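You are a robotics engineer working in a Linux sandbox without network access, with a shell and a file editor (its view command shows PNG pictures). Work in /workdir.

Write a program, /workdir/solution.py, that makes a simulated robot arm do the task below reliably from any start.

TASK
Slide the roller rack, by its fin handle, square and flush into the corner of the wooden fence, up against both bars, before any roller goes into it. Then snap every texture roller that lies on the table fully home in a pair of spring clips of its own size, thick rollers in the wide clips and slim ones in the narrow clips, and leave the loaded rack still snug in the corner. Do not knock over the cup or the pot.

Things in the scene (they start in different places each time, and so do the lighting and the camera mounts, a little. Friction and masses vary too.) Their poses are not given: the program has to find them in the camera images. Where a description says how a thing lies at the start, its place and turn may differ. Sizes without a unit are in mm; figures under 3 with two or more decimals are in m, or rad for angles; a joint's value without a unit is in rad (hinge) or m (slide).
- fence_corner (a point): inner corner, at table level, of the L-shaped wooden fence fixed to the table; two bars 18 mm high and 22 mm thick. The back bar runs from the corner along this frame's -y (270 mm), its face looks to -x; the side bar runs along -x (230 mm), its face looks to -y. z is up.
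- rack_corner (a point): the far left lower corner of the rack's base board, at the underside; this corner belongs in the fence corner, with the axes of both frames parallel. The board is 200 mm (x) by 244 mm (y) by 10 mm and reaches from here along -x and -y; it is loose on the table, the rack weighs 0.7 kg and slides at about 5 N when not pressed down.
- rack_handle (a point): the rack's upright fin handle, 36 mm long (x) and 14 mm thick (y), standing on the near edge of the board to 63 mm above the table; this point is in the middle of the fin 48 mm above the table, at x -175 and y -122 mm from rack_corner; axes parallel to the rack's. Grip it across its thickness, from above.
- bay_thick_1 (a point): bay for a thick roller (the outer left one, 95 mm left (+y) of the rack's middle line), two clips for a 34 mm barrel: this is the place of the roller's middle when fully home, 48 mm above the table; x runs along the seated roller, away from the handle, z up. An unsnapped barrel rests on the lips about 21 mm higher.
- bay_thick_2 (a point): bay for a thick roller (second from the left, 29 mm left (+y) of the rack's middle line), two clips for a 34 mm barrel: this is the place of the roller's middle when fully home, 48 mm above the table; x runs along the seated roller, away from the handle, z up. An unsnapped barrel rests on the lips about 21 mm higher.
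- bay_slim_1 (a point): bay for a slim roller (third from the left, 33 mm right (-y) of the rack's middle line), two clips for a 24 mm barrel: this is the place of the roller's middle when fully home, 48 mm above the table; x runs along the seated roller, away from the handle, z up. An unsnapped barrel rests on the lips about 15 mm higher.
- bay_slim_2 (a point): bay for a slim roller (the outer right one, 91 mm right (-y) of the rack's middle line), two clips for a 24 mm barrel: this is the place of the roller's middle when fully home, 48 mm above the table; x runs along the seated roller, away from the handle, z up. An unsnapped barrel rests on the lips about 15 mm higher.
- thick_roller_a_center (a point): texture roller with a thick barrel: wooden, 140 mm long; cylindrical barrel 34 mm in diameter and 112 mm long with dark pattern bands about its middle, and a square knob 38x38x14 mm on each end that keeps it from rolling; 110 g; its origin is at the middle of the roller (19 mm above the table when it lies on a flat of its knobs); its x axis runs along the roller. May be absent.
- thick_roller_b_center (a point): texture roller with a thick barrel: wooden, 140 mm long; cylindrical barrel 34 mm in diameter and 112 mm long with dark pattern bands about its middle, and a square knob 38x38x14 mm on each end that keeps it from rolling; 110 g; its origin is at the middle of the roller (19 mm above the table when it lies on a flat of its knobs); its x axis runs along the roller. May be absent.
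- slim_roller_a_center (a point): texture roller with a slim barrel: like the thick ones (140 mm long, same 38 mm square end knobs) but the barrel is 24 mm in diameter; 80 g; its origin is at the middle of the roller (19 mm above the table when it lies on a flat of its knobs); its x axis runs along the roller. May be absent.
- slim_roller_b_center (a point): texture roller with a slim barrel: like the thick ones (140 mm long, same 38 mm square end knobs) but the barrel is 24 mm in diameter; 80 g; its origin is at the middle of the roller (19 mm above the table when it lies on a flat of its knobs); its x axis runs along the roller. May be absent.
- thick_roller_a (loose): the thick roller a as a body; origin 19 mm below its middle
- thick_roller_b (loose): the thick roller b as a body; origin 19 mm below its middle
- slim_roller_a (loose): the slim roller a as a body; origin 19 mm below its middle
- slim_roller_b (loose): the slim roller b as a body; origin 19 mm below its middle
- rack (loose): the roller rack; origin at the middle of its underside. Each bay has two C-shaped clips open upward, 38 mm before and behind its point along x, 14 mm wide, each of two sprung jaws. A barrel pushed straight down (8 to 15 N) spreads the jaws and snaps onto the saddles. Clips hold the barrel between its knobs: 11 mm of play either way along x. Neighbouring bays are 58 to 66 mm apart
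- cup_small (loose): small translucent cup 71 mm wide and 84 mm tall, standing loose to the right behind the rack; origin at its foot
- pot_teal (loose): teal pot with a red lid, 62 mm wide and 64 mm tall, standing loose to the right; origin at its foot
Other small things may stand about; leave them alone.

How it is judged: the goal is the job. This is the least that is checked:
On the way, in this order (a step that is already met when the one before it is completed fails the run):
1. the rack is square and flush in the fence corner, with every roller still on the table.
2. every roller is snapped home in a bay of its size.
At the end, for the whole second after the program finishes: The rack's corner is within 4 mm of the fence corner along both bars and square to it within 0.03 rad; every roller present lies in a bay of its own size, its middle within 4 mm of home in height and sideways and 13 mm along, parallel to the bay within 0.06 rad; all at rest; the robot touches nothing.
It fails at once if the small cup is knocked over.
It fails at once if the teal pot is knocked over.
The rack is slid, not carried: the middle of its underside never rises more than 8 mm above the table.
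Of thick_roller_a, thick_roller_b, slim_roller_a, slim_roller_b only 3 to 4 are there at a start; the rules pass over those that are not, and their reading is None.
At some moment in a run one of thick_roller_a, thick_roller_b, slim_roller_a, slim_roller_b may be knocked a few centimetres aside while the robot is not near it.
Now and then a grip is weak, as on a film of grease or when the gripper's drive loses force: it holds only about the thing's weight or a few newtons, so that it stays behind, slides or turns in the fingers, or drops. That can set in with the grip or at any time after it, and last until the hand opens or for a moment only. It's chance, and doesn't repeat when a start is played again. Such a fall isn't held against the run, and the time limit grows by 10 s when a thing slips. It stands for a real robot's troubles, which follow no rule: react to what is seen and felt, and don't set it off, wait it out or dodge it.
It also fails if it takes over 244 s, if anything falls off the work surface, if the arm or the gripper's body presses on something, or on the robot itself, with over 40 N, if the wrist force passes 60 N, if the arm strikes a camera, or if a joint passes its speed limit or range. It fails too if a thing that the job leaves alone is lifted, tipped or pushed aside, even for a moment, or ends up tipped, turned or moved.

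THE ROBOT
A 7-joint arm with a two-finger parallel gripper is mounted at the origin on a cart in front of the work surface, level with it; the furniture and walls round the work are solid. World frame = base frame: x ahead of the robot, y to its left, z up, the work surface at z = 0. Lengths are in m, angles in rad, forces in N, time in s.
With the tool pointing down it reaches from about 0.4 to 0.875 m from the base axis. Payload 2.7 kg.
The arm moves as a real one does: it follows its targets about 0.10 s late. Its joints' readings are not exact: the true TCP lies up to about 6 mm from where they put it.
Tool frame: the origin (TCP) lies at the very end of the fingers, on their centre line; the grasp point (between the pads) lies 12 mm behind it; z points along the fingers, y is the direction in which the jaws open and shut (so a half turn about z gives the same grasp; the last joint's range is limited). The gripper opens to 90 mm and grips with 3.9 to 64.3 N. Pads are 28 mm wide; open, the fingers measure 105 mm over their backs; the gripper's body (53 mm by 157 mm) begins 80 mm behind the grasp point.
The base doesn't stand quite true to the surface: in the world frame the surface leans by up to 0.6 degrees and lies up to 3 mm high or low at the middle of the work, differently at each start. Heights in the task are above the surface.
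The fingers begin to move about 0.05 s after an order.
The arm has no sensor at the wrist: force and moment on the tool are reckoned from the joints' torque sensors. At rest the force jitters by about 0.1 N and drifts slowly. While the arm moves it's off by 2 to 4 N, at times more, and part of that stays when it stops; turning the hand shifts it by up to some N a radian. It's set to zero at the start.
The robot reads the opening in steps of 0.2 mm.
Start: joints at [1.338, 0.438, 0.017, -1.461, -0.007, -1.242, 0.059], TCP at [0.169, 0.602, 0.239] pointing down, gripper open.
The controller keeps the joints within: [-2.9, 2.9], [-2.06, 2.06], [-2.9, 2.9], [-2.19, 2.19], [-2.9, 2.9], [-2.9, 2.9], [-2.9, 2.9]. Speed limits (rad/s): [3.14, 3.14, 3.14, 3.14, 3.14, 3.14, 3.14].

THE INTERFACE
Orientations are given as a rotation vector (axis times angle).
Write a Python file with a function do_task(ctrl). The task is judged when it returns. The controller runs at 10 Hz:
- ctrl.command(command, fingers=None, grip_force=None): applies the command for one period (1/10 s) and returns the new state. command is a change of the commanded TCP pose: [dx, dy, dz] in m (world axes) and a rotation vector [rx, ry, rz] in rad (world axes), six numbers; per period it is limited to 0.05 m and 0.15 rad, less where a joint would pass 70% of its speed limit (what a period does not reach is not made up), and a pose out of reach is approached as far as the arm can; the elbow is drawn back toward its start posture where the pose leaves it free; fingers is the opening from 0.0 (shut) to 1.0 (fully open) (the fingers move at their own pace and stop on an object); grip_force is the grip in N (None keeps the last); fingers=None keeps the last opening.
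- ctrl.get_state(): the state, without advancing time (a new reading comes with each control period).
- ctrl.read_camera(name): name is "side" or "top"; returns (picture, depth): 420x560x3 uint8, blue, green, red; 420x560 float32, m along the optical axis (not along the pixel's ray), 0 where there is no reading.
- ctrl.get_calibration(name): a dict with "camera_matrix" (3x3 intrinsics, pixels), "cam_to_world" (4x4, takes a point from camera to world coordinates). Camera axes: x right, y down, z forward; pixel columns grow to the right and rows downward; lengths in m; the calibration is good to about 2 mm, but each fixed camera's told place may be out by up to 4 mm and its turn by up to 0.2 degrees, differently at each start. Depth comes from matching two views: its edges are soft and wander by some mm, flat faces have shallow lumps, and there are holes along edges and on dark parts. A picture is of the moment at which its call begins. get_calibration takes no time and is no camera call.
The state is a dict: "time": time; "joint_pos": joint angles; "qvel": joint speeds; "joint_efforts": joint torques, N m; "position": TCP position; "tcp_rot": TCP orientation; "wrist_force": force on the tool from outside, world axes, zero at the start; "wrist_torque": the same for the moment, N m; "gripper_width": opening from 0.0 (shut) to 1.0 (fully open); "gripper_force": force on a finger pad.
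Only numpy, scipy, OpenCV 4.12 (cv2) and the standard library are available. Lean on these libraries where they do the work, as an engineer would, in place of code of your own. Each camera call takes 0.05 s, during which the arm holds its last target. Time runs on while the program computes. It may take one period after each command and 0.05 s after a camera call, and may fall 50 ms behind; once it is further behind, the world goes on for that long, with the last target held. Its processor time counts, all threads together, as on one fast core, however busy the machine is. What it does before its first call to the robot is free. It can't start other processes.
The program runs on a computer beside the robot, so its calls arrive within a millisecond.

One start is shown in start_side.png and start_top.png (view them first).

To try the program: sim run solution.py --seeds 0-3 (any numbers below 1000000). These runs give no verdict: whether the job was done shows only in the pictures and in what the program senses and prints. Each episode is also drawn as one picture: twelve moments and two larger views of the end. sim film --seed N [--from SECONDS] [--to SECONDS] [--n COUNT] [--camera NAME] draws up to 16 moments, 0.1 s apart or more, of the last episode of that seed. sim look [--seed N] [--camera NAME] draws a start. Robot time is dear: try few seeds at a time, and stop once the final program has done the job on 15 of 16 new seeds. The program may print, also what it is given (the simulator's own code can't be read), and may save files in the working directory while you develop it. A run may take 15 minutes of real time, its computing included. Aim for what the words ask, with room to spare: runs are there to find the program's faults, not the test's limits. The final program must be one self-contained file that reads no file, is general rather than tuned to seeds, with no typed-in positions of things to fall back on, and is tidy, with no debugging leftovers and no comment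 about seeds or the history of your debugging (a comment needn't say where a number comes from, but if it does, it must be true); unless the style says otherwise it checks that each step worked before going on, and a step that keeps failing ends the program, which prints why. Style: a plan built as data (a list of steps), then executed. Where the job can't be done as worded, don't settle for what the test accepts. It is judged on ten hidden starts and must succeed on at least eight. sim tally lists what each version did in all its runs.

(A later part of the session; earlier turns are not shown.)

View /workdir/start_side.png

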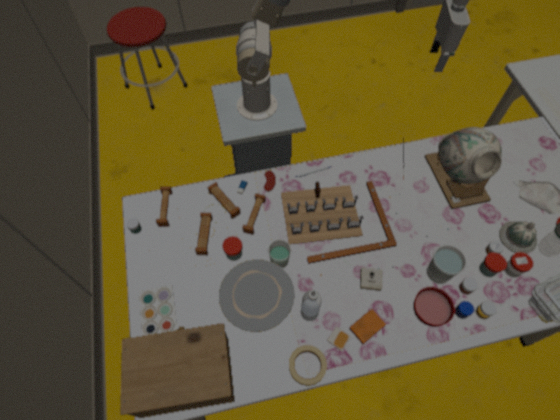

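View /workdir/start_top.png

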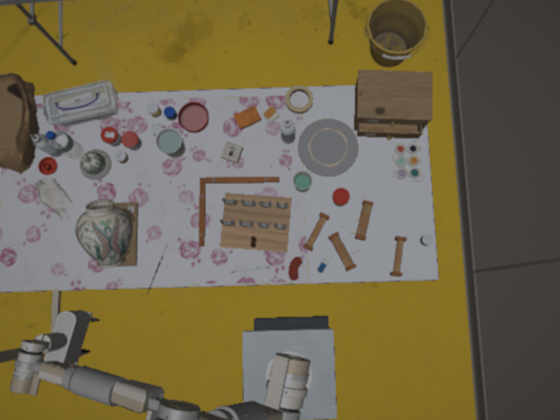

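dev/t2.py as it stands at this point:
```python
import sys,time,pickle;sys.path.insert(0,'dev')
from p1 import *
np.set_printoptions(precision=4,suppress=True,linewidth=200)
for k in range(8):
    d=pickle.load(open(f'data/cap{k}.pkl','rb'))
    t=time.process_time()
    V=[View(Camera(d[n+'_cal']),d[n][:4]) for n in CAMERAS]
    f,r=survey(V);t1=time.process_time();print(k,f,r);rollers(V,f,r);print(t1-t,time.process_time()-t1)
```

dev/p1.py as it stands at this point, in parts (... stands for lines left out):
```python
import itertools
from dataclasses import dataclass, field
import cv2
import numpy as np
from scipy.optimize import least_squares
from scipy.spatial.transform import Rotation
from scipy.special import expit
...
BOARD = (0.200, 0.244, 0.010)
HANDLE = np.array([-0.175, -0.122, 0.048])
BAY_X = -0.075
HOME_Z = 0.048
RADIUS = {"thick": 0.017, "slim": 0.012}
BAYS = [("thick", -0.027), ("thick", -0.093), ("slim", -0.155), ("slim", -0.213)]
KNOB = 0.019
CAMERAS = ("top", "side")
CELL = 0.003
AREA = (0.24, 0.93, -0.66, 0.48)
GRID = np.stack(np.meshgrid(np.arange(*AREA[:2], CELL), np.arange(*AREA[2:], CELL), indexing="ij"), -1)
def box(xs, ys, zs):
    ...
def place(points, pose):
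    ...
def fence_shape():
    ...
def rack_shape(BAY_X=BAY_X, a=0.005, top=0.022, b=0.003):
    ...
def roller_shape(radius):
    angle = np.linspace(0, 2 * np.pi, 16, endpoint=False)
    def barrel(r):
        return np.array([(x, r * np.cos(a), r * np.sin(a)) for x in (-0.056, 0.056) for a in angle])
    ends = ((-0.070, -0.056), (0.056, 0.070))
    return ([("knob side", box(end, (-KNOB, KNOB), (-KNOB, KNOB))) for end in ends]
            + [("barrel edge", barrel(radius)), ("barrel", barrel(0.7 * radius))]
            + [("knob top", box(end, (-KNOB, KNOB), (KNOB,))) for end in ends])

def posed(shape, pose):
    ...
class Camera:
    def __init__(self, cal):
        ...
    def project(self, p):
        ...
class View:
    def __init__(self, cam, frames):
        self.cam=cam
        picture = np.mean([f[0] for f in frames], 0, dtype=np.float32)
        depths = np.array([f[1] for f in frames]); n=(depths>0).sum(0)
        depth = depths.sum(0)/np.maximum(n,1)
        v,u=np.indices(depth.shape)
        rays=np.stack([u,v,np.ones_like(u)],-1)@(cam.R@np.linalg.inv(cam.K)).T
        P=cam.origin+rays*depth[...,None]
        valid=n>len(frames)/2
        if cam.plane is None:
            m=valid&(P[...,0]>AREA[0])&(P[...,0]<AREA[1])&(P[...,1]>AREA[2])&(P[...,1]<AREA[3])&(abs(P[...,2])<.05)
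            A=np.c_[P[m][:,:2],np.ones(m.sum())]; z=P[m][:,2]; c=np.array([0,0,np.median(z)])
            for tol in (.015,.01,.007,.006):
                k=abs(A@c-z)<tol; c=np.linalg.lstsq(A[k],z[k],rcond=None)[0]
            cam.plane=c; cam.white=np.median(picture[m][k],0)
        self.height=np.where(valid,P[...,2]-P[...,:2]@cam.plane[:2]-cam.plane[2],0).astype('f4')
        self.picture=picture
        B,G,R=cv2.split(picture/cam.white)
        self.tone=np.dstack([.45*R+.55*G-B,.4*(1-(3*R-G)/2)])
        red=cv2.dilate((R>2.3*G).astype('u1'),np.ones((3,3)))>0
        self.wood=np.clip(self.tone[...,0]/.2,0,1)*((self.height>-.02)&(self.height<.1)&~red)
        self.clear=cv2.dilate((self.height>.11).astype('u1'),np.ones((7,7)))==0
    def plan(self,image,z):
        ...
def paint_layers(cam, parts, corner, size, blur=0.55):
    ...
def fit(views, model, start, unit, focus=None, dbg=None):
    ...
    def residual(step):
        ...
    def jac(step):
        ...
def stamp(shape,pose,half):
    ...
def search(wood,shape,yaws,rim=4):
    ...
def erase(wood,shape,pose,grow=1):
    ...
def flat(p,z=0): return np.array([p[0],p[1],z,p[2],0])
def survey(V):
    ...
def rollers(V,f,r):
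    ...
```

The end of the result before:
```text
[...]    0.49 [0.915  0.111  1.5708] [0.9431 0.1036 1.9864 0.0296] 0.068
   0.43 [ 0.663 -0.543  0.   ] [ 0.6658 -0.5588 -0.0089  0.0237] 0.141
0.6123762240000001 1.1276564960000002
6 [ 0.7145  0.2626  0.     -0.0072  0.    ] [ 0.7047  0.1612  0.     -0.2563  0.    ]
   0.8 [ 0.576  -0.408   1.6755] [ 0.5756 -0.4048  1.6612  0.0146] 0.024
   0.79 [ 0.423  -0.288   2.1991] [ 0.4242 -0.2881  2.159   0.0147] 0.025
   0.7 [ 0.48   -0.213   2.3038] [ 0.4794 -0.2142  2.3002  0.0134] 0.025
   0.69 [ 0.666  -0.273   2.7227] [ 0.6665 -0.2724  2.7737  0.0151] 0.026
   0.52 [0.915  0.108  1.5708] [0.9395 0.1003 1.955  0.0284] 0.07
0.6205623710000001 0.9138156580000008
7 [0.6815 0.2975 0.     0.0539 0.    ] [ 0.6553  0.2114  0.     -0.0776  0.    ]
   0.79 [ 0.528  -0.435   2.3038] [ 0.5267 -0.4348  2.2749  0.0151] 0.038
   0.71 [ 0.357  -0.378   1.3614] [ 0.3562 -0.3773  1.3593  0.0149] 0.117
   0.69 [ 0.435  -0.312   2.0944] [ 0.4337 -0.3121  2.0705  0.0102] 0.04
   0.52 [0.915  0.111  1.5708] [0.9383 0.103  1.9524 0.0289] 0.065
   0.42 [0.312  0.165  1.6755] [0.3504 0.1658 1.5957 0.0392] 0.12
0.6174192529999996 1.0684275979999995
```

```bash
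cd /workdir; python3 - <<'E'
s=open('dev/p1.py').read()
s=s.replace('[("barrel edge", barrel(radius)), ("barrel", barrel(0.7 * radius))]','[("barrel", barrel(radius))]')
s=s.replace("        self.clear=cv2.dilate((self.height>.11).astype('u1'),np.ones((7,7)))==0","        floor=cv2.dilate(((B<.3*G)&(G>.4)|(self.height<-.05)).astype('u1'),np.ones((5,5)))>0\n        self.wood*=~floor\n        self.clear=(cv2.dilate((self.height>.11).astype('u1'),np.ones((7,7)))==0)&~floor")
open('dev/p1.py','w').write(s)
E
OMP_NUM_THREADS=1 OPENBLAS_NUM_THREADS=1 python3 dev/t2.py
cat > dev/exp1_tail.py <<'E'

import pickle
DOWN=Rotation.from_rotvec([np.pi,0,0])
def wrap(a,p=2*np.pi): return (a+p/2)%p-p/2
class Arm:
    def __init__(s,ctrl):
        s.c=ctrl;s.st=ctrl.get_state();s.pos=s.st['position'].copy();s.rot=Rotation.from_rotvec(s.st['tcp_rot']);s.log=[];s.tag=''
    def step(s,pos=None,rot=None,**k):
        pos=s.pos if pos is None else np.array(pos);rot=s.rot if rot is None else rot
        s.st=s.c.command(np.r_[pos-s.pos,(rot*s.rot.inv()).as_rotvec()],**k);s.pos,s.rot=pos,rot
        s.log.append((s.tag,s.pos.copy(),s.rot.as_rotvec(),s.st))
    def wait(s,n,**k):
        for _ in range(n): s.step(**k)
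    def move(s,pos,yaw,v=.25,w=.8,settle=4,**k):
        p0,r0=s.pos,s.rot;d=np.array(pos)-p0;rv=(Rotation.from_euler('z',yaw)*DOWN*r0.inv()).as_rotvec()
        n=int(max(np.linalg.norm(d)/v,np.linalg.norm(rv)/w)*15)+2
        for i in range(1,n+1):
            u=.5-.5*np.cos(np.pi*i/n);s.step(p0+u*d,Rotation.from_rotvec(u*rv)*r0,**k)
        s.wait(settle)
    def push(s,d,v,fmax,dist):
        f0=s.st['wrist_force'].copy();d=np.array(d)
        for i in range(int(dist/v*10)):
            s.step(s.pos+d*v/10)
            if -(s.st['wrist_force']-f0)@d>fmax: break
        s.wait(5)
def do_task(ctrl):
    cams={n:Camera(ctrl.get_calibration(n)) for n in CAMERAS};shots={n+'_cal':ctrl.get_calibration(n) for n in CAMERAS}
    def look(tag):
        fr={n:[ctrl.read_camera(n) for _ in range(4)] for n in CAMERAS};shots[tag]=(fr,ctrl.get_state())
        return [View(cams[n],fr[n]) for n in CAMERAS]
    V=look('start');f,r=survey(V);ro=rollers(V,f,r);print(f,r)
    a=Arm(ctrl)
    try:
        a.tag='go';a.move((.3,.33,.26),.5)
        look('park')
        h=place(HANDLE,r);a.move((*h[:2],.12),r[3],fingers=.5)
        look('hover')
        a.tag='down';a.move((*h[:2],.034),r[3],v=.1)
        a.tag='grip';a.wait(12,fingers=0,grip_force=50)
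        g=place(HANDLE+(-.012,-.012,0),f)
        a.tag='slide';a.move((*g[:2],.034),f[3],v=.05,w=.2)
        ex,ey=place(np.eye(3)[:2],(0,0,0,f[3],0))
        a.tag='pushy';a.push(ey,.01,12,.03)
        a.tag='pushx';a.push(ex,.01,12,.03)
        a.tag='open';a.wait(8,fingers=.5);hp=a.st['position'].copy()
        print('handle robot in fence frame',(hp-f[:3])@np.c_[ex,ey])
        dy=(hp-f[:3])@ey-HANDLE[1]
        a.tag='go';a.move((*a.pos[:2],.15),f[3]);a.move((.3,.33,.26),.5)
        V=look('cornered')
        r2,_=fit(V,lambda p:posed(fence_shape(),f)[:2]+posed(rack_shape(),flat(p))+posed(fence_shape(),f)[2:],f[[0,1,3]],(.001,.001,.005));print('rack',r2-f[[0,1,3]])
        for n,(q,bay) in enumerate(((ro[0],BAYS[0]),(ro[2],BAYS[2]))):
            yaw=wrap(q[2],np.pi)
            a.tag='go';a.move((*q[:2],.15),yaw,fingers=.7);look(f'over{n}')
            a.move((*q[:2],.025),yaw,v=.12)
            a.tag='table';a.push((0,0,-1),.015,6,.04);a.move(a.st['position']+(0,0,.005),yaw)
            a.tag='grip';a.wait(10,fingers=0,grip_force=50)
            a.tag='lift';a.move((*q[:2],.11),yaw,v=.12);look(f'held{n}')
            b=place((BAY_X,bay[1]+dy,0),f)
            a.tag='carry';a.move((*b[:2],.10),f[3]);look(f'bay{n}')
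            a.move((*b[:2],.07),f[3],v=.1)
            a.tag='press';a.push((0,0,-1),.015,25,.05)
            a.tag='open';a.wait(8,fingers=.6)
            a.tag='go';a.move((*a.pos[:2],.15),f[3]);a.move((.3,.33,.26),.5);look(f'done{n}')
    finally:
        pickle.dump((a.log,shots),open('/workdir/data/exp1.pkl','wb'))
E
cat dev/p1.py dev/exp1_tail.py > dev/exp1.py; sim run dev/exp1.py --seeds 0-0
```

```text
0 [ 0.6839  0.2751  0.     -0.1753  0.    ] [ 0.6243  0.2523  0.     -0.0592  0.    ]
   0.8 [ 0.447  -0.366   2.7227] [ 0.447  -0.3675  2.7123  0.0145] 0.027
   0.73 [ 0.459  -0.279   2.7227] [ 0.4631 -0.2818  2.6761  0.0144] 0.044
   0.67 [ 0.51   -0.174   2.8274] [ 0.5104 -0.1751  2.8206  0.0101] 0.023
   0.66 [ 0.597 -0.33   0.   ] [ 0.5963 -0.3285 -0.0018  0.01  ] 0.05
   0.5 [0.915  0.108  1.5708] [0.9407 0.1022 1.9552 0.0277] 0.068
0.6979272820000001 0.9693997569999999
1 [0.6777 0.3374 0.     0.1598 0.    ] [0.6431 0.2597 0.     0.1153 0.    ]
   0.78 [ 0.555  -0.126   2.0944] [ 0.5537 -0.1253  2.1205  0.015 ] 0.034
   0.69 [ 0.495  -0.318   1.6755] [ 0.4924 -0.3153  1.6211  0.0153] 0.054
   0.66 [ 0.492  -0.447   2.1991] [ 0.4913 -0.4456  2.161   0.0109] 0.053
   0.64 [ 0.645 -0.273  2.618] [ 0.6455 -0.2722  2.6074  0.0102] 0.026
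   0.52 [0.915  0.108  1.5708] [0.9393 0.1014 1.9518 0.0277] 0.069
0.6636007749999999 0.9530725930000004
2 [ 0.7025  0.3049  0.     -0.1024  0.    ] [ 0.6406  0.2669  0.     -0.0114  0.    ]
   0.75 [ 0.405  -0.315   0.1047] [ 0.4014 -0.3152  0.1164  0.0147] 0.049
   0.66 [ 0.492  -0.156   0.9425] [ 0.4931 -0.1554  0.9656  0.0101] 0.032
   0.65 [ 0.549  -0.309   0.4189] [ 0.5505 -0.3067  0.3943  0.0104] 0.056
   0.49 [0.915  0.105  1.5708] [0.9394 0.0976 1.9402 0.0273] 0.07
  stop 0.29904163
0.7277837300000001 0.9365463300000005
3 [0.6781 0.2735 0.     0.0469 0.    ] [ 0.6515  0.1995  0.     -0.0904  0.    ]
   0.78 [ 0.612  -0.261   2.9322] [ 0.6106 -0.2612  2.9191  0.0158] 0.031
   0.76 [ 0.468  -0.21    2.4086] [ 0.4687 -0.21    2.4364  0.0157] 0.04
   0.69 [ 0.36  -0.252  1.885] [ 0.3618 -0.2529  1.9178  0.0109] 0.042
   0.68 [ 0.426  -0.378   1.5708] [ 0.4268 -0.3747  1.555   0.0109] 0.035
   0.53 [0.915  0.108  1.5708] [0.9374 0.1004 1.9351 0.0278] 0.065
0.7029501300000005 0.9705870560000003
4 [ 0.6962  0.3024  0.     -0.1447  0.    ] [ 0.6648  0.2283  0.     -0.3671  0.    ]
   0.79 [ 0.441  -0.264   1.0472] [ 0.4405 -0.2651  1.0374  0.0144] 0.037
   0.73 [ 0.54   -0.42    1.5708] [ 0.5395 -0.4147  1.5303  0.0145] 0.043
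   0.66 [ 0.474  -0.12    1.0472] [ 0.4743 -0.1183  1.0749  0.0097] 0.035
   0.66 [ 0.546  -0.27    1.6755] [ 0.5473 -0.2736  1.6724  0.0097] 0.046
   0.47 [0.918  0.105  1.6755] [0.9446 0.1039 1.9467 0.0276] 0.071
0.7462133529999999 0.8942170450000004
5 [ 0.6891  0.2851  0.     -0.0447  0.    ] [ 0.6604  0.2202  0.     -0.1301  0.    ]
   0.79 [ 0.405 -0.369  0.   ] [ 0.4055 -0.3689  0.0309  0.0155] 0.03
   0.66 [ 0.582  -0.288   2.4086] [ 0.5833 -0.2903  2.4807  0.0106] 0.028
   0.66 [ 0.498  -0.111   1.0472] [ 0.4986 -0.1087  1.0041  0.0104] 0.035
   0.44 [0.918  0.105  1.6755] [0.9413 0.1018 1.9322 0.028 ] 0.074
  stop 0.3057295
0.6610113860000002 0.8917040469999993
6 [ 0.7145  0.2626  0.     -0.0072  0.    ] [ 0.7047  0.1612  0.     -0.2563  0.    ]
   0.8 [ 0.576  -0.408   1.6755] [ 0.5755 -0.4047  1.6628  0.015 ] 0.027
   0.79 [ 0.423  -0.288   2.1991] [ 0.4242 -0.2883  2.1624  0.0152] 0.028
   0.7 [ 0.48   -0.213   2.3038] [ 0.4797 -0.2141  2.2987  0.0105] 0.026
   0.69 [ 0.666  -0.273   2.7227] [ 0.6666 -0.2723  2.7738  0.0105] 0.027
   0.52 [0.915  0.108  1.5708] [0.9391 0.1003 1.9495 0.0278] 0.071
0.7400382150000002 0.9438884380000001
7 [0.6815 0.2975 0.     0.0539 0.    ] [ 0.6553  0.2114  0.     -0.0776  0.    ]
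   0.79 [ 0.528  -0.435   2.3038] [ 0.5266 -0.4348  2.2777  0.0152] 0.039
   0.78 [ 0.357  -0.378   1.3614] [ 0.356  -0.3768  1.3705  0.0149] 0.029
   0.69 [ 0.435  -0.312   2.0944] [ 0.4339 -0.3124  2.0705  0.0102] 0.041
   0.52 [0.915  0.111  1.5708] [0.9383 0.1031 1.9535 0.0282] 0.066
  stop 0.3291446
0.6664680730000008 0.8344084299999999
seed 0: stopped at 16.82 s: the force at the wrist passed 60 N (16.82 s, 1.5 s of it while the program computed)
  peaks (forces smoothed over 0.04 s; joint_speed as a share of its limit): {'wrist_N': 60.09, 'joint_speed': 0.12}
  printed:
       0.8 [ 0.447      -0.366       2.72271363] [ 0.44700605 -0.3675055   2.71242606  0.0144829 ] 0.027
       0.73 [ 0.459      -0.279       2.72271363] [ 0.46314384 -0.2817733   2.67625249  0.01434109] 0.044
       0.67 [ 0.51       -0.174       2.82743339] [ 0.51045499 -0.17516466  2.82097776  0.01003965] 0.023
       0.66 [ 0.597 -0.33   0.   ] [ 0.59629773 -0.32849435 -0.0016743   0.01001008] 0.05
       0.51 [0.915      0.108      1.57079633] [0.94064516 0.10227259 1.94781217 0.0275327 ] 0.068
    [ 0.68388565  0.27514513  0.         -0.17535184  0.        ] [ 0.62430437  0.25228741  0.         -0.05912584  0.        ]
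seed 0 drawn, picture: /workdir/pics/film_9_0.png
1 run
```

View /workdir/pics/film_9_0.png

```bash
cd /workdir; ls -la data; cat > dev/show.py <<'E'
import pickle,sys,numpy as np
from scipy.spatial.transform import Rotation as Ro
np.set_printoptions(precision=1,suppress=True,linewidth=220,floatmode='fixed')
log,shots=pickle.load(open(sys.argv[1],'rb'));t0,t1=map(float,sys.argv[2:4])
for tag,p,r,s in log:
    if t0<=s['time']<=t1:
        print(f"{s['time']:.1f} {tag:6s}",p*1000,(s['position']-p)*1000,(Ro.from_rotvec(s['tcp_rot'])*Ro.from_rotvec(r).inv()).as_rotvec()*1000,'F',s['wrist_force'],'T',s['wrist_torque']*10,f"{s['gripper_width']*90:.1f} {s['gripper_force']:.1f}")
E
python3 dev/show.py data/exp1.pkl 0 100
```

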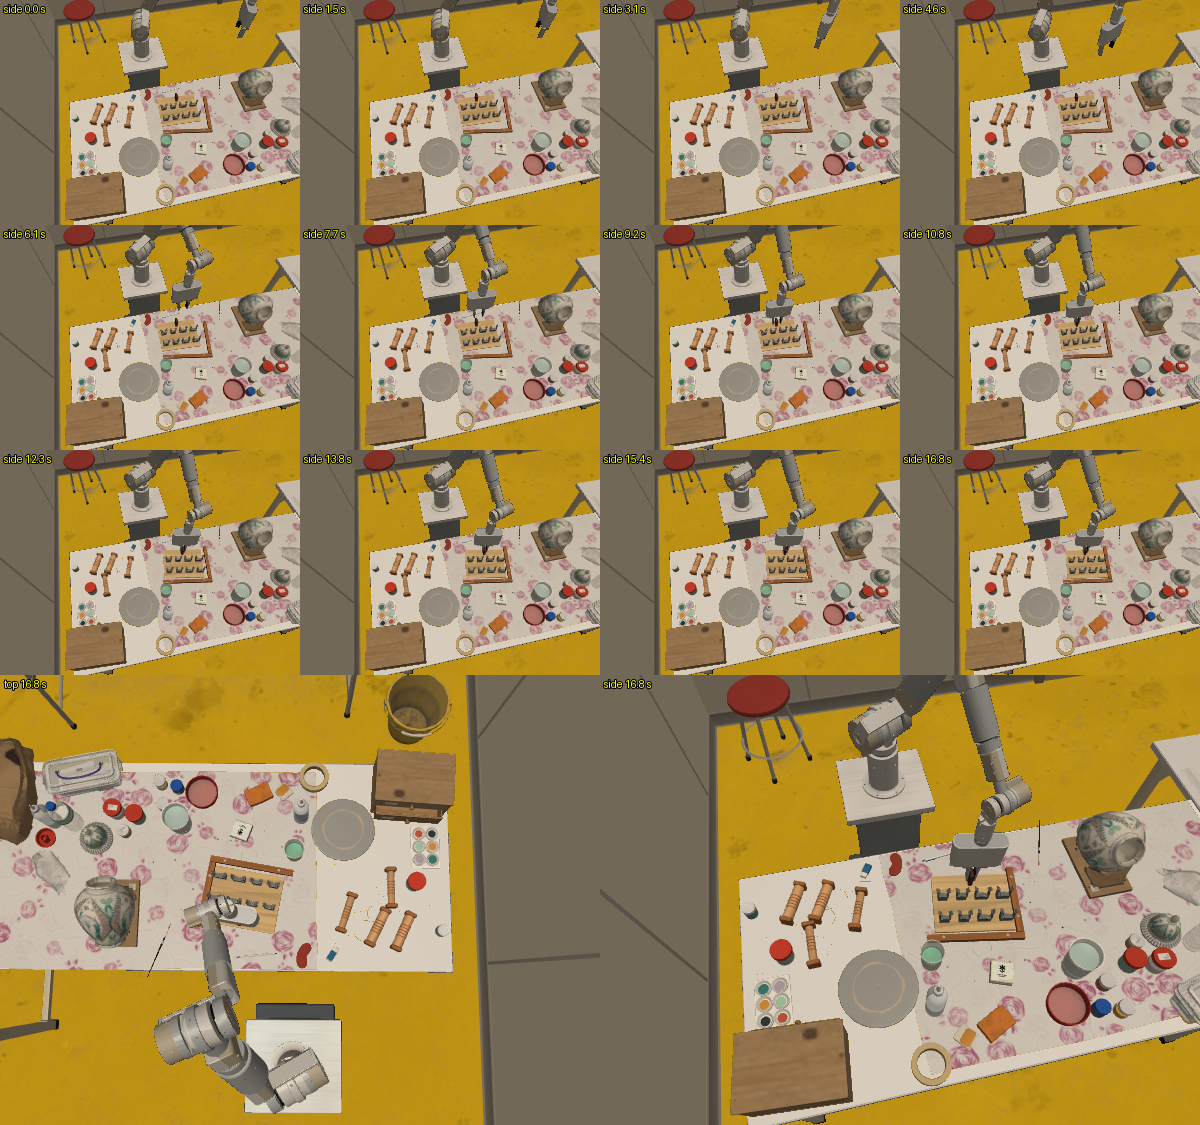

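```text
total 244516
drwxr-xr-x 2 agent agent     4096 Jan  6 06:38 .
drwxr-xr-x 5 agent agent     4096 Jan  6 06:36 ..
-rw-r--r-- 1 agent agent 26345378 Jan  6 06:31 cap0.pkl
-rw-r--r-- 1 agent agent 26345378 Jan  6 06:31 cap1.pkl
-rw-r--r-- 1 agent agent 26345378 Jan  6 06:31 cap2.pkl
-rw-r--r-- 1 agent agent 26345378 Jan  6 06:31 cap3.pkl
-rw-r--r-- 1 agent agent 26345378 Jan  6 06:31 cap4.pkl
-rw-r--r-- 1 agent agent 26345378 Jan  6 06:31 cap5.pkl
-rw-r--r-- 1 agent agent 26345378 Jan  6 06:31 cap6.pkl
-rw-r--r-- 1 agent agent 26345378 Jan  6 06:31 cap7.pkl
-rw-r--r-- 1 agent agent 39608883 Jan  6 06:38 exp1.pkl
2.0 go     [169.7 599.7 237.7] [-0.8  1.7 -0.1] [-0.0  0.0  4.9] F [ 0.1 -0.2  0.1] T [-0.1 -0.2 -0.0] 90.0 0.0
2.1 go     [172.1 594.7 238.1] [-3.3  6.1 -0.7] [-0.7  0.2 16.5] F [-0.0  0.6 -0.4] T [ 0.5 -0.1 -0.0] 90.0 0.0
2.2 go     [176.0 586.5 238.8] [-6.3  9.4 -1.5] [-2.4 -0.1 28.9] F [-1.1  2.2 -1.0] T [ 3.3  0.6 -0.7] 90.0 0.0
2.3 go     [181.4 575.4 239.7] [-7.4 11.8 -1.4] [-1.6 -0.1 35.5] F [-2.6  3.0 -0.8] T [ 4.3  3.6 -0.5] 90.0 0.0
2.4 go     [188.1 561.6 240.9] [-7.4 13.7 -0.8] [-0.3 -0.7 40.6] F [-1.6  1.8 -2.7] T [ 2.0  1.6 -0.2] 90.0 0.0
2.5 go     [195.9 545.4 242.2] [-7.7 15.6 -0.5] [ 0.6 -1.0 45.6] F [-0.5  0.8 -2.7] T [ 0.5 -0.8 -0.2] 90.0 0.0
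2.6 go     [204.7 527.3 243.7] [-8.1 17.3 -0.3] [ 1.1 -1.1 50.1] F [ 0.4  1.0 -1.5] T [ 1.3 -1.7 -0.6] 90.0 0.0
2.7 go     [214.2 507.6 245.3] [-8.6 18.6 -0.3] [ 1.2 -1.3 54.3] F [-0.3  0.8 -2.1] T [ 0.1 -0.2 -0.1] 90.0 0.0
2.8 go     [224.2 486.9 247.0] [-9.1 19.7 -0.3] [ 1.2 -1.4 57.4] F [ 0.2  0.4 -1.5] T [ 0.2 -0.4 -0.1] 90.0 0.0
2.9 go     [234.4 465.7 248.8] [-9.4 20.2 -0.3] [ 1.2 -1.5 59.2] F [ 1.3  0.4 -0.8] T [ 0.6 -2.1 -0.6] 90.0 0.0
3.0 go     [244.7 444.4 250.6] [-9.4 20.2 -0.2] [ 1.2 -1.6 59.3] F [ 1.2  0.7 -1.4] T [ 1.5 -2.9 -0.9] 90.0 0.0
3.1 go     [254.7 423.7 252.3] [-9.1 19.7 -0.3] [ 1.3 -1.6 57.7] F [ 2.7  0.9 -1.4] T [ 0.3 -4.6 -1.2] 90.0 0.0
3.2 go     [264.2 404.1 253.9] [-8.6 18.8 -0.3] [ 1.2 -1.6 54.7] F [ 1.1 -0.8 -1.1] T [-1.4 -2.3 -0.4] 90.0 0.0
3.3 go     [273.0 385.9 255.4] [-7.9 17.4 -0.2] [ 1.1 -1.6 50.5] F [ 0.8 -0.1 -1.0] T [-0.2 -1.4 -0.3] 90.0 0.0
3.4 go     [280.8 369.7 256.7] [-7.1 15.6 -0.2] [ 1.2 -1.3 44.9] F [ 0.0 -0.6 -0.2] T [-0.7 -0.2  0.0] 90.0 0.0
3.5 go     [287.5 355.9 257.9] [-6.3 13.6 -0.1] [ 1.7 -0.8 38.2] F [-0.0  1.0 -0.2] T [ 1.6  0.5 -0.0] 90.0 0.0
3.6 go     [292.9 344.8 258.8] [-5.3 11.5  0.1] [ 2.7 -0.3 30.4] F [ 0.5 -0.4 -1.9] T [-1.4 -1.4 -0.2] 90.0 0.0
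3.7 go     [296.8 336.6 259.5] [-4.1  9.1  0.2] [ 3.9  0.1 21.9] F [ 1.3 -0.7 -1.8] T [-1.7 -2.6 -0.6] 90.0 0.0
3.8 go     [299.2 331.7 259.9] [-2.9  6.6  0.4] [ 4.9  0.4 12.9] F [ 1.3 -1.3 -1.6] T [-2.8 -2.5 -0.5] 90.0 0.0
3.9 go     [300.0 330.0 260.0] [-0.8  3.2  0.7] [ 4.0 -1.2  4.3] F [ 1.6 -1.8 -1.4] T [-3.2 -2.8 -0.5] 90.0 0.0
4.0 go     [300.0 330.0 260.0] [1.3 0.1 0.9] [ 3.4 -2.3 -3.8] F [ 0.5 -0.5 -0.8] T [-1.3 -1.2 -0.2] 90.0 0.0
4.1 go     [300.0 330.0 260.0] [ 2.8 -1.7  1.0] [ 2.6 -3.3 -8.2] F [ 1.1 -0.4 -0.8] T [-0.8 -1.8 -0.3] 90.0 0.0
4.2 go     [300.0 330.0 260.0] [ 2.2 -1.0  1.0] [ 2.6 -3.1 -6.1] F [ 1.1  0.0 -0.7] T [-0.4 -2.0 -0.5] 90.0 0.0
4.3 go     [300.0 330.0 260.0] [ 1.3 -0.1  0.9] [ 2.2 -2.6 -3.2] F [ 2.2 -0.6 -1.2] T [-1.7 -4.1 -1.0] 90.0 0.0
4.8 go     [301.1 328.6 258.9] [-0.7  1.6  1.9] [ 0.9 -1.5  3.4] F [ 1.7 -0.6 -1.5] T [-2.0 -3.1 -0.7] 87.3 0.0
4.9 go     [304.3 324.3 255.8] [-3.5  3.4  3.8] [-1.5  0.7 11.0] F [ 1.5 -0.1 -1.4] T [-1.2 -2.7 -0.6] 77.0 0.0
5.0 go     [309.5 317.3 250.6] [-5.9  6.3  6.0] [-1.3  0.5 20.5] F [ 0.6 -0.5 -1.7] T [-1.9 -1.2 -0.2] 65.1 0.0
5.1 go     [316.7 307.9 243.6] [-8.4 10.7  8.9] [ 1.7 -2.3 33.2] F [ 0.2 -0.4 -0.7] T [-1.6 -1.2 -0.3] 53.0 0.0
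5.2 go     [325.4 296.2 235.0] [-9.2 13.0 11.6] [ 3.0 -6.0 40.5] F [ 0.0 -2.0  0.4] T [-3.3 -0.4  0.1] 46.1 0.0
5.3 go     [335.6 282.7 225.0] [-9.5 13.6 12.4] [ 2.2 -5.9 41.3] F [ 2.7 -0.9 -0.8] T [-2.0 -4.4 -1.2] 45.2 0.0
5.4 go     [346.8 267.8 213.9] [-10.2  14.5  12.5] [ 1.4 -4.1 43.1] F [ 2.0 -1.0 -1.0] T [-2.8 -4.0 -1.0] 45.0 0.0
5.5 go     [358.8 251.8 202.2] [-10.9  15.2  12.5] [ 0.4 -2.9 44.9] F [ 2.2 -2.2 -1.2] T [-4.0 -4.4 -1.1] 45.0 0.0
5.6 go     [371.2 235.4 190.0] [-11.3  15.6  12.7] [-0.2 -2.5 46.4] F [ 1.4 -1.3 -0.2] T [-2.0 -2.7 -0.7] 45.0 0.0
5.7 go     [383.6 219.0 177.8] [-11.5  15.7  12.7] [-0.5 -2.2 46.5] F [ 2.6 -3.4 -1.5] T [-6.7 -4.7 -1.3] 45.0 0.0
5.8 go     [395.6 203.1 166.1] [-11.3  15.1  12.4] [-0.7 -2.0 45.2] F [ 2.1 -1.5 -1.0] T [-3.0 -3.3 -0.9] 45.0 0.0
5.9 go     [406.8 188.1 155.0] [-10.7  14.1  11.7] [-1.0 -1.8 42.4] F [ 2.6 -3.8 -0.2] T [-6.1 -4.4 -1.4] 45.0 0.0
6.0 go     [417.0 174.6 145.0] [-9.8 12.6 10.7] [-1.3 -1.6 38.3] F [ 3.5 -1.9 -0.7] T [-3.8 -5.3 -1.6] 45.0 0.0
6.1 go     [425.7 163.0 136.4] [-8.6 10.7  9.4] [-1.7 -1.4 33.0] F [ 2.7 -1.0 -2.0] T [-3.0 -4.2 -1.3] 45.0 0.0
6.2 go     [432.9 153.5 129.4] [-7.5  8.2  7.5] [-2.2 -0.5 26.5] F [ 4.2 -3.3 -0.8] T [-5.9 -7.1 -2.2] 45.0 0.0
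6.3 go     [438.1 146.5 124.2] [-6.7  5.6  5.1] [-2.4  1.2 19.2] F [ 3.0 -3.0 -1.3] T [-5.0 -5.5 -1.7] 45.0 0.0
6.4 go     [441.3 142.3 121.1] [-5.6  2.4  2.7] [-3.0  2.6 10.6] F [ 3.8 -3.4 -0.6] T [-5.7 -6.6 -2.1] 45.0 0.0
6.5 go     [442.4 140.8 120.0] [-3.8 -1.7  0.7] [-3.9  2.8  0.2] F [ 2.7 -3.4 -0.1] T [-5.8 -4.8 -1.7] 45.0 0.0
6.6 go     [442.4 140.8 120.0] [-1.3 -4.2  0.4] [-3.5  0.4 -6.7] F [ 2.7 -3.9 -0.1] T [-6.1 -4.6 -1.5] 45.0 0.0
6.7 go     [442.4 140.8 120.0] [-0.6 -2.5  0.2] [-1.2  0.0 -5.7] F [ 3.0 -3.0 -0.4] T [-5.4 -4.9 -1.7] 45.0 0.0
6.8 go     [442.4 140.8 120.0] [-0.8 -0.2 -0.3] [ 0.9  1.2 -4.7] F [ 2.0 -3.2 -0.6] T [-6.1 -3.5 -1.4] 45.0 0.0
6.9 go     [442.4 140.8 120.0] [-0.5  0.5 -0.7] [ 0.1  1.5 -2.7] F [ 2.0 -3.3 -0.3] T [-5.7 -3.7 -1.4] 45.0 0.0
7.4 down   [442.4 140.8 118.9] [0.5 0.6 1.8] [-0.2 -1.7 -0.2] F [ 2.1 -3.3 -1.3] T [-6.2 -3.7 -1.5] 45.0 0.0
7.5 down   [442.4 140.8 115.7] [1.9 1.2 4.7] [ 1.3 -5.1  0.2] F [ 2.9 -3.3 -1.0] T [-6.0 -4.8 -1.8] 45.0 0.0
7.6 down   [442.4 140.8 110.6] [3.9 2.1 9.0] [  4.3 -10.7   0.5] F [ 3.7 -2.7 -1.0] T [-5.3 -5.9 -2.0] 45.0 0.0
7.7 down   [442.4 140.8 103.8] [ 3.5  1.6 11.6] [  4.4 -11.9  -0.2] F [ 4.1 -2.2 -0.6] T [-4.3 -6.9 -2.2] 45.0 0.0
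7.8 down   [442.4 140.8  95.7] [ 2.6  0.4 11.8] [ 0.9 -9.5  1.9] F [ 4.4 -1.8 -0.7] T [-4.0 -7.1 -2.2] 45.0 0.0
7.9 down   [442.4 140.8  86.6] [ 1.7 -0.0 11.3] [-0.7 -6.4  2.1] F [ 4.5 -2.6  0.2] T [-4.8 -7.9 -2.4] 45.0 0.0
8.0 down   [442.4 140.8  77.0] [ 1.0  0.1 10.8] [-0.8 -4.1  1.3] F [ 3.4 -3.6  0.3] T [-6.2 -6.1 -2.1] 45.0 0.0
8.1 down   [442.4 140.8  67.4] [ 0.6  0.2 10.2] [-0.9 -2.7  0.9] F [ 4.6 -2.5  0.3] T [-4.6 -7.7 -2.4] 45.0 0.0
8.2 down   [442.4 140.8  58.3] [0.3 0.2 9.5] [-0.9 -1.9  0.5] F [ 3.6 -3.7  0.6] T [-6.2 -6.5 -2.2] 45.0 0.0
8.3 down   [442.4 140.8  50.2] [0.2 0.2 8.6] [-0.8 -1.5  0.3] F [ 2.7 -4.1  1.2] T [-6.4 -4.4 -1.6] 45.0 0.0
8.4 down   [442.4 140.8  43.4] [0.1 0.2 7.3] [-0.7 -1.3  0.2] F [ 1.9 -4.2  1.2] T [-6.5 -3.4 -1.4] 45.0 0.0
8.5 down   [442.4 140.8  38.3] [0.0 0.3 5.7] [-0.6 -1.2  0.1] F [ 3.3 -3.9  0.8] T [-6.4 -5.7 -2.1] 45.0 0.0
8.6 down   [442.4 140.8  35.1] [0.0 0.3 4.0] [-0.6 -1.2  0.0] F [ 3.1 -4.4  0.2] T [-7.4 -5.5 -2.0] 45.0 0.0
8.7 down   [442.4 140.8  34.0] [0.0 0.3 2.0] [-0.5 -1.2 -0.0] F [ 2.6 -4.1  0.4] T [-6.8 -4.5 -1.8] 45.0 0.0
8.8 down   [442.4 140.8  34.0] [0.1 0.3 1.0] [-0.3 -1.5  0.0] F [ 3.0 -4.1  0.4] T [-6.8 -5.1 -1.9] 45.0 0.0
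8.9 down   [442.4 140.8  34.0] [0.2 0.4 0.9] [-0.1 -1.8  0.0] F [ 2.7 -4.0  0.4] T [-6.7 -5.0 -1.9] 45.0 0.0
9.0 down   [442.4 140.8  34.0] [0.2 0.5 0.9] [ 0.0 -1.8  0.1] F [ 2.7 -4.2  0.5] T [-7.0 -4.8 -1.8] 45.0 0.0
9.1 down   [442.4 140.8  34.0] [0.2 0.6 0.8] [ 0.2 -1.7  0.2] F [ 2.6 -4.1  0.4] T [-7.2 -4.6 -1.8] 45.0 0.0
9.2 grip   [442.4 140.8  34.0] [0.2 0.7 0.8] [ 0.4 -1.6  0.2] F [ 2.6 -4.3  0.5] T [-7.2 -4.7 -1.8] 42.3 0.0
9.3 grip   [442.4 140.8  34.0] [0.2 0.7 0.8] [ 0.5 -1.5  0.2] F [ 2.7 -4.4  0.6] T [-7.2 -4.7 -1.8] 32.0 0.0
9.4 grip   [442.4 140.8  34.0] [0.2 0.8 0.7] [ 0.7 -1.5 -0.4] F [ 2.9 -4.3  0.4] T [-7.2 -4.8 -1.8] 20.1 0.0
9.5 grip   [442.4 140.8  34.0] [0.0 0.5 0.6] [ 0.7 -1.1 -3.1] F [ 2.0 -4.1  7.8] T [-4.2 -3.5 -4.0] 13.9 49.8
9.6 grip   [442.4 140.8  34.0] [0.0 0.5 0.6] [ 0.7 -1.1 -3.2] F [ 1.9 -3.6  8.3] T [-3.1 -2.8 -4.1] 13.9 49.8
9.7 grip   [442.4 140.8  34.0] [0.0 0.5 0.6] [ 0.7 -1.1 -3.2] F [ 1.5 -3.2  8.8] T [-2.1 -2.3 -4.0] 13.9 49.8
9.8 grip   [442.4 140.8  34.0] [0.0 0.5 0.6] [ 0.8 -0.9 -3.2] F [ 0.7 -4.8 13.0] T [-6.0 -0.4 -4.1] 13.9 49.8
9.9 grip   [442.4 140.8  34.0] [0.0 0.5 0.6] [ 1.0 -0.8 -3.3] F [-0.2 -4.9 15.8] T [-6.2  1.2 -4.0] 13.9 49.8
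10.0 grip   [442.4 140.8  34.0] [0.0 0.5 0.6] [ 1.0 -0.7 -3.6] F [-0.8 -5.4 18.1] T [-6.9  2.8 -3.6] 13.9 49.8
10.1 grip   [442.4 140.8  34.0] [0.0 0.5 0.6] [ 1.1 -0.7 -3.9] F [-1.6 -5.4 20.4] T [-7.0  4.1 -3.4] 13.9 49.8
10.2 grip   [442.4 140.8  34.0] [0.0 0.5 0.6] [ 1.2 -0.6 -4.1] F [-2.2 -5.6 22.5] T [-7.4  5.4 -3.2] 13.9 49.8
10.3 grip   [442.4 140.8  34.0] [0.0 0.5 0.6] [ 1.3 -0.5 -4.3] F [-2.7 -5.8 24.7] T [-7.7  6.5 -3.0] 13.9 49.8
10.4 slide  [442.7 141.2  34.0] [-0.3  0.1  0.6] [ 1.3 -0.4 -3.6] F [-3.2 -6.0 26.2] T [-8.5  7.4 -2.5] 13.9 49.8
10.5 slide  [443.7 142.2  34.0] [-1.3 -0.9  0.6] [ 1.1 -0.4 -1.4] F [-3.6 -5.6 26.9] T [-7.5  8.5 -1.2] 13.9 49.8
10.6 slide  [445.3 143.8  34.0] [-2.8 -2.5  0.6] [ 0.8 -0.4  1.4] F [-3.7 -6.1 27.8] T [-7.9  9.5  1.8] 13.9 49.9
10.7 slide  [447.4 146.0  34.0] [-4.6 -4.2  0.6] [ 0.9 -0.3  2.6] F [-2.6 -5.4 17.8] T [-6.4  7.1  2.2] 13.9 49.9
10.8 slide  [450.0 148.6  34.0] [-6.1 -6.1  0.6] [0.2 2.2 2.3] F [-5.9 -4.9 19.2] T [-4.5 11.1  1.9] 13.9 49.9
10.9 slide  [452.9 151.6  34.0] [-6.8 -7.6  0.6] [-0.6  3.4  1.2] F [-6.7 -7.7 21.6] T [-10.4  12.6  -0.4] 13.9 49.9
11.0 slide  [456.1 154.9  34.0] [-7.0 -8.6  0.7] [-1.2  3.5  0.5] F [-5.9 -8.4 19.3] T [-12.5  11.4  -2.6] 13.9 49.9
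11.1 slide  [459.4 158.3  34.0] [-6.7 -9.3  0.7] [-1.6  2.7  0.3] F [-6.0 -9.7 17.8] T [-14.4  11.6  -3.1] 13.9 49.9
11.2 slide  [462.7 161.7  34.0] [-6.4 -9.9  0.8] [-2.0  2.3 -0.3] F [-6.1 -9.1 16.3] T [-13.7  12.3  -2.9] 13.9 49.9
11.3 slide  [465.9 165.0  34.0] [ -6.1 -10.2   0.8] [-2.3  2.1 -1.4] F [ -6.8 -10.6  17.3] T [-16.1  13.6  -2.9] 13.9 49.9
11.4 slide  [468.8 168.0  34.0] [-5.7 -9.9  0.9] [-1.8  1.6 -2.8] F [ -6.0 -10.3  17.0] T [-15.7  12.2  -3.3] 13.9 49.9
11.5 slide  [471.4 170.7  34.0] [-5.2 -9.5  0.9] [-1.3  1.7 -4.9] F [ -5.7 -10.5  16.8] T [-16.9  11.8  -3.6] 13.9 49.9
11.6 slide  [473.5 172.9  34.0] [-4.8 -8.9  0.9] [-0.5  1.8 -7.7] F [ -5.4 -10.5  18.3] T [-16.9  10.8  -3.7] 13.9 49.9
11.7 slide  [475.1 174.5  34.0] [-4.2 -8.2  1.0] [-0.5  1.4 -9.2] F [ -4.3 -10.6  17.4] T [-16.9   9.0  -4.7] 13.9 49.9
11.8 slide  [476.0 175.5  34.0] [-3.3 -7.1  1.0] [ -0.4   0.3 -10.1] F [ -1.9 -10.7  16.0] T [-17.5   5.4  -5.6] 13.9 49.9
11.9 slide  [476.4 175.8  34.0] [-2.4 -5.5  1.0] [ -0.3  -1.0 -10.4] F [  1.1 -11.1  13.0] T [-18.0   0.3  -6.4] 13.9 49.9
12.0 slide  [476.4 175.8  34.0] [-1.9 -3.9  1.0] [-0.3 -1.5 -9.3] F [  2.0 -11.2  14.5] T [-18.8  -1.5  -6.5] 13.9 49.9
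12.1 slide  [476.4 175.8  34.0] [-1.9 -3.8  1.0] [-1.2 -0.6 -9.2] F [ -1.9 -11.3  29.0] T [-17.9   6.2  -6.6] 13.9 49.9
12.2 slide  [476.4 175.8  34.0] [-1.9 -3.9  1.0] [-2.0  0.7 -9.1] F [ -4.3 -11.2  37.3] T [-18.0  10.9  -6.7] 13.9 50.0
12.3 slide  [476.4 175.8  34.0] [-2.0 -3.9  1.0] [-2.7  1.9 -9.0] F [ -6.8 -10.9  45.2] T [-17.5  15.3  -6.8] 13.9 50.0
12.4 pushy  [476.6 176.8  34.0] [-2.1 -4.9  1.0] [-3.2  2.6 -9.1] F [ -7.7 -12.4  43.5] T [-20.2  16.7  -6.6] 13.9 50.0
12.5 pushy  [476.7 177.8  34.0] [-2.3 -5.8  1.0] [-4.3  3.1 -9.4] F [ -7.5 -14.2  44.4] T [-23.2  16.5  -6.6] 13.9 50.0
12.6 pushy  [476.9 178.8  34.0] [-2.5 -6.8  1.0] [-5.4  3.6 -9.8] F [ -7.6 -15.8  45.2] T [-25.8  16.6  -6.3] 13.9 50.1
12.7 pushy  [477.1 179.8  34.0] [-2.7 -7.8  0.9] [ -6.5   4.1 -10.3] F [ -7.9 -17.3  45.9] T [-28.6  16.8  -6.0] 13.9 50.1
12.8 pushy  [477.2 180.7  34.0] [-2.9 -8.8  0.9] [ -7.7   4.5 -10.8] F [ -8.0 -18.7  46.9] T [-30.9  16.5  -5.8] 13.9 50.2
12.9 pushy  [477.4 181.7  34.0] [-3.0 -9.8  0.9] [ -8.8   5.0 -11.2] F [ -8.1 -20.4  47.9] T [-33.8  16.6  -5.5] 13.9 50.3
13.0 pushy  [477.6 182.7  34.0] [ -3.2 -10.8   0.9] [ -9.9   5.5 -11.7] F [ -8.1 -22.3  48.7] T [-36.5  16.2  -5.2] 14.1 50.3
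13.1 pushy  [477.8 183.7  34.0] [ -2.7 -10.3   0.9] [ -8.9   4.5 -13.7] F [ -2.1 -18.4  36.8] T [-31.0   2.8  -8.4] 13.9 50.1
13.2 pushy  [477.9 184.7  34.0] [-2.1 -8.6  1.0] [ -6.5   3.3 -13.6] F [  1.3 -15.5  28.9] T [-26.2  -4.1  -9.6] 13.9 50.1
13.3 pushy  [478.1 185.7  34.0] [-1.8 -7.8  1.0] [ -5.8   2.7 -12.6] F [  0.9 -16.7  29.1] T [-28.6  -2.9  -9.5] 13.9 50.1
13.4 pushy  [478.3 186.7  34.0] [-1.8 -8.2  1.0] [ -6.3   2.6 -12.6] F [ -1.9 -17.7  34.1] T [-30.5   2.7  -9.1] 13.9 50.1
13.5 pushy  [478.5 187.6  34.0] [-1.8 -8.7  1.0] [ -6.8   2.5 -13.1] F [ -4.0 -18.3  38.5] T [-31.6   7.1  -9.0] 13.9 50.1
13.6 pushy  [478.6 188.6  34.0] [-1.6 -8.9  1.0] [ -6.8   2.0 -13.5] F [ -2.6 -18.2  36.7] T [-31.0   4.4  -9.5] 13.9 50.1
13.7 pushy  [478.8 189.6  34.0] [-1.2 -8.3  1.1] [ -6.0   1.3 -13.3] F [  0.3 -17.0  30.8] T [-29.0  -0.7  -9.5] 13.9 50.1
13.8 pushy  [479.0 190.6  34.0] [-1.1 -7.7  1.1] [ -5.4   0.9 -12.5] F [  1.3 -16.5  29.7] T [-28.1  -2.7  -9.4] 13.9 50.0
13.9 pushy  [479.2 191.6  34.0] [-1.0 -7.8  1.1] [ -5.5   0.7 -12.4] F [ -0.1 -16.6  31.8] T [-28.3   0.3  -8.9] 13.9 50.0
14.0 pushy  [479.3 192.6  34.0] [-1.0 -8.0  1.1] [ -5.6   0.4 -12.6] F [ -0.7 -16.7  33.1] T [-28.7   2.0  -8.9] 13.9 50.0
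14.1 pushy  [479.5 193.5  34.0] [-0.9 -7.9  1.1] [ -5.4   0.0 -12.6] F [ -0.3 -16.1  31.4] T [-27.5   0.9  -8.7] 13.9 50.0
14.2 pushy  [479.7 194.5  34.0] [-0.7 -7.5  1.1] [ -4.8  -0.4 -12.3] F [  0.8 -15.4  28.6] T [-26.3  -0.7  -8.4] 13.9 50.0
14.3 pushy  [479.9 195.5  34.0] [-0.8 -8.0  1.1] [ -5.4  -0.5 -12.0] F [ -2.1 -18.0  32.7] T [-31.1   5.4  -8.1] 13.9 50.0
14.4 pushy  [480.0 196.5  34.0] [-1.0 -8.9  1.1] [ -6.4  -0.2 -12.5] F [ -2.8 -19.5  36.9] T [-33.4   7.1  -7.7] 13.9 50.0
14.5 pushy  [480.2 197.5  34.0] [-1.2 -9.9  1.1] [ -7.6   0.4 -12.9] F [ -3.1 -21.4  34.8] T [-36.9   7.2  -7.4] 13.9 50.1
14.6 pushy  [480.4 198.5  34.0] [ -1.3 -10.9   1.1] [ -8.8   0.9 -13.4] F [ -3.3 -23.2  34.6] T [-40.0   7.4  -7.0] 13.9 50.1
14.7 pushy  [480.6 199.5  34.0] [ -1.5 -11.9   1.1] [ -9.8   1.4 -13.9] F [ -3.4 -25.1  34.0] T [-42.5   7.5  -6.7] 14.1 50.1
14.8 pushy  [480.6 199.5  34.0] [ -1.5 -11.9   1.1] [-10.7   1.9 -14.2] F [ -3.9 -25.8  35.5] T [-43.7   8.2  -6.5] 14.1 50.2
14.9 pushy  [480.6 199.5  34.0] [ -1.5 -11.9   1.1] [-11.1   2.5 -14.5] F [ -5.3 -25.8  40.6] T [-43.6  10.4  -6.4] 14.1 50.2
15.0 pushy  [480.6 199.5  34.0] [ -1.5 -11.9   1.1] [-11.5   3.2 -14.6] F [ -6.6 -25.6  45.5] T [-43.5  12.8  -6.5] 14.1 50.2
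15.1 pushy  [480.6 199.5  34.0] [ -1.5 -11.9   1.1] [-11.8   3.8 -14.6] F [ -7.5 -25.5  49.1] T [-43.7  14.7  -6.6] 14.1 50.2
15.2 pushy  [480.6 199.5  34.0] [ -1.5 -11.9   1.1] [-11.9   4.1 -14.7] F [ -8.4 -26.5  46.0] T [-44.8  15.5  -6.7] 14.1 50.2
15.3 pushx  [481.5 199.3  34.0] [ -2.5 -11.7   1.1] [-12.0   4.7 -14.7] F [ -9.1 -25.9  48.4] T [-44.1  16.8  -6.9] 14.1 50.3
15.4 pushx  [482.5 199.1  34.0] [ -3.5 -11.6   1.1] [-11.8   5.8 -14.8] F [-10.7 -25.2  49.4] T [-43.2  18.9  -7.2] 14.1 50.3
15.5 pushx  [483.5 198.9  34.0] [ -4.5 -11.4   1.1] [-11.6   7.3 -14.9] F [-12.4 -25.0  48.0] T [-42.7  21.3  -7.5] 14.1 50.3
15.6 pushx  [484.5 198.8  34.0] [ -5.5 -11.2   1.1] [-11.4   8.8 -15.0] F [-14.2 -24.9  47.0] T [-42.6  23.2  -8.0] 14.1 50.3
15.7 pushx  [485.5 198.6  34.0] [ -5.7 -11.0   1.1] [-11.3   8.5 -13.6] F [ -8.3 -23.7  31.9] T [-38.9  13.0  -3.4] 14.1 50.2
15.8 pushx  [486.5 198.4  34.0] [ -6.2 -10.9   1.1] [-11.0   8.6 -12.7] F [-11.5 -23.8  35.0] T [-39.7  19.9  -1.5] 14.1 50.2
15.9 pushx  [487.5 198.2  34.0] [ -6.9 -10.7   1.2] [-10.8   9.1 -11.8] F [-12.1 -23.7  31.3] T [-38.9  21.0   0.4] 14.1 50.3
16.0 pushx  [488.4 198.1  34.0] [ -7.5 -10.6   1.2] [-10.6   9.7 -11.1] F [-12.5 -23.1  27.7] T [-37.8  21.5   1.9] 14.1 50.3
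16.1 pushx  [489.4 197.9  34.0] [ -8.5 -10.4   1.2] [-10.7  11.6 -10.7] F [-15.4 -22.6  32.2] T [-36.8  26.0   1.3] 14.1 50.3
16.2 pushx  [490.4 197.7  34.0] [ -9.3 -10.3   1.2] [-10.9  13.2 -10.4] F [-17.6 -22.4  33.9] T [-36.4  29.5   1.3] 14.1 50.3
16.3 pushx  [491.4 197.5  34.0] [-10.2 -10.1   1.1] [-11.0  15.2 -10.3] F [-19.9 -21.9  36.5] T [-36.3  33.7   0.1] 14.1 50.2
16.4 pushx  [491.4 197.5  34.0] [-10.2 -10.2   1.1] [-11.1  16.7  -9.8] F [-21.7 -21.9  37.6] T [-36.4  36.2  -0.4] 14.1 50.2
16.5 pushx  [491.4 197.5  34.0] [-10.2 -10.2   1.1] [-11.2  17.3  -9.3] F [-22.1 -21.5  41.3] T [-35.9  37.6  -0.9] 14.1 50.2
16.6 pushx  [491.4 197.5  34.0] [-10.2 -10.2   1.1] [-11.5  17.7  -9.1] F [-22.5 -21.5  44.1] T [-36.6  39.3  -0.8] 14.1 50.1
16.7 pushx  [491.4 197.5  34.0] [-10.2 -10.2   1.1] [-11.8  18.1  -8.9] F [-23.1 -21.3  47.5] T [-35.8  41.5  -0.6] 14.1 50.2
16.8 pushx  [491.4 197.5  34.0] [-10.2 -10.2   1.0] [-12.0  18.4  -8.9] F [-23.6 -21.2  50.9] T [-35.8  42.5  -0.8] 14.1 50.2
```

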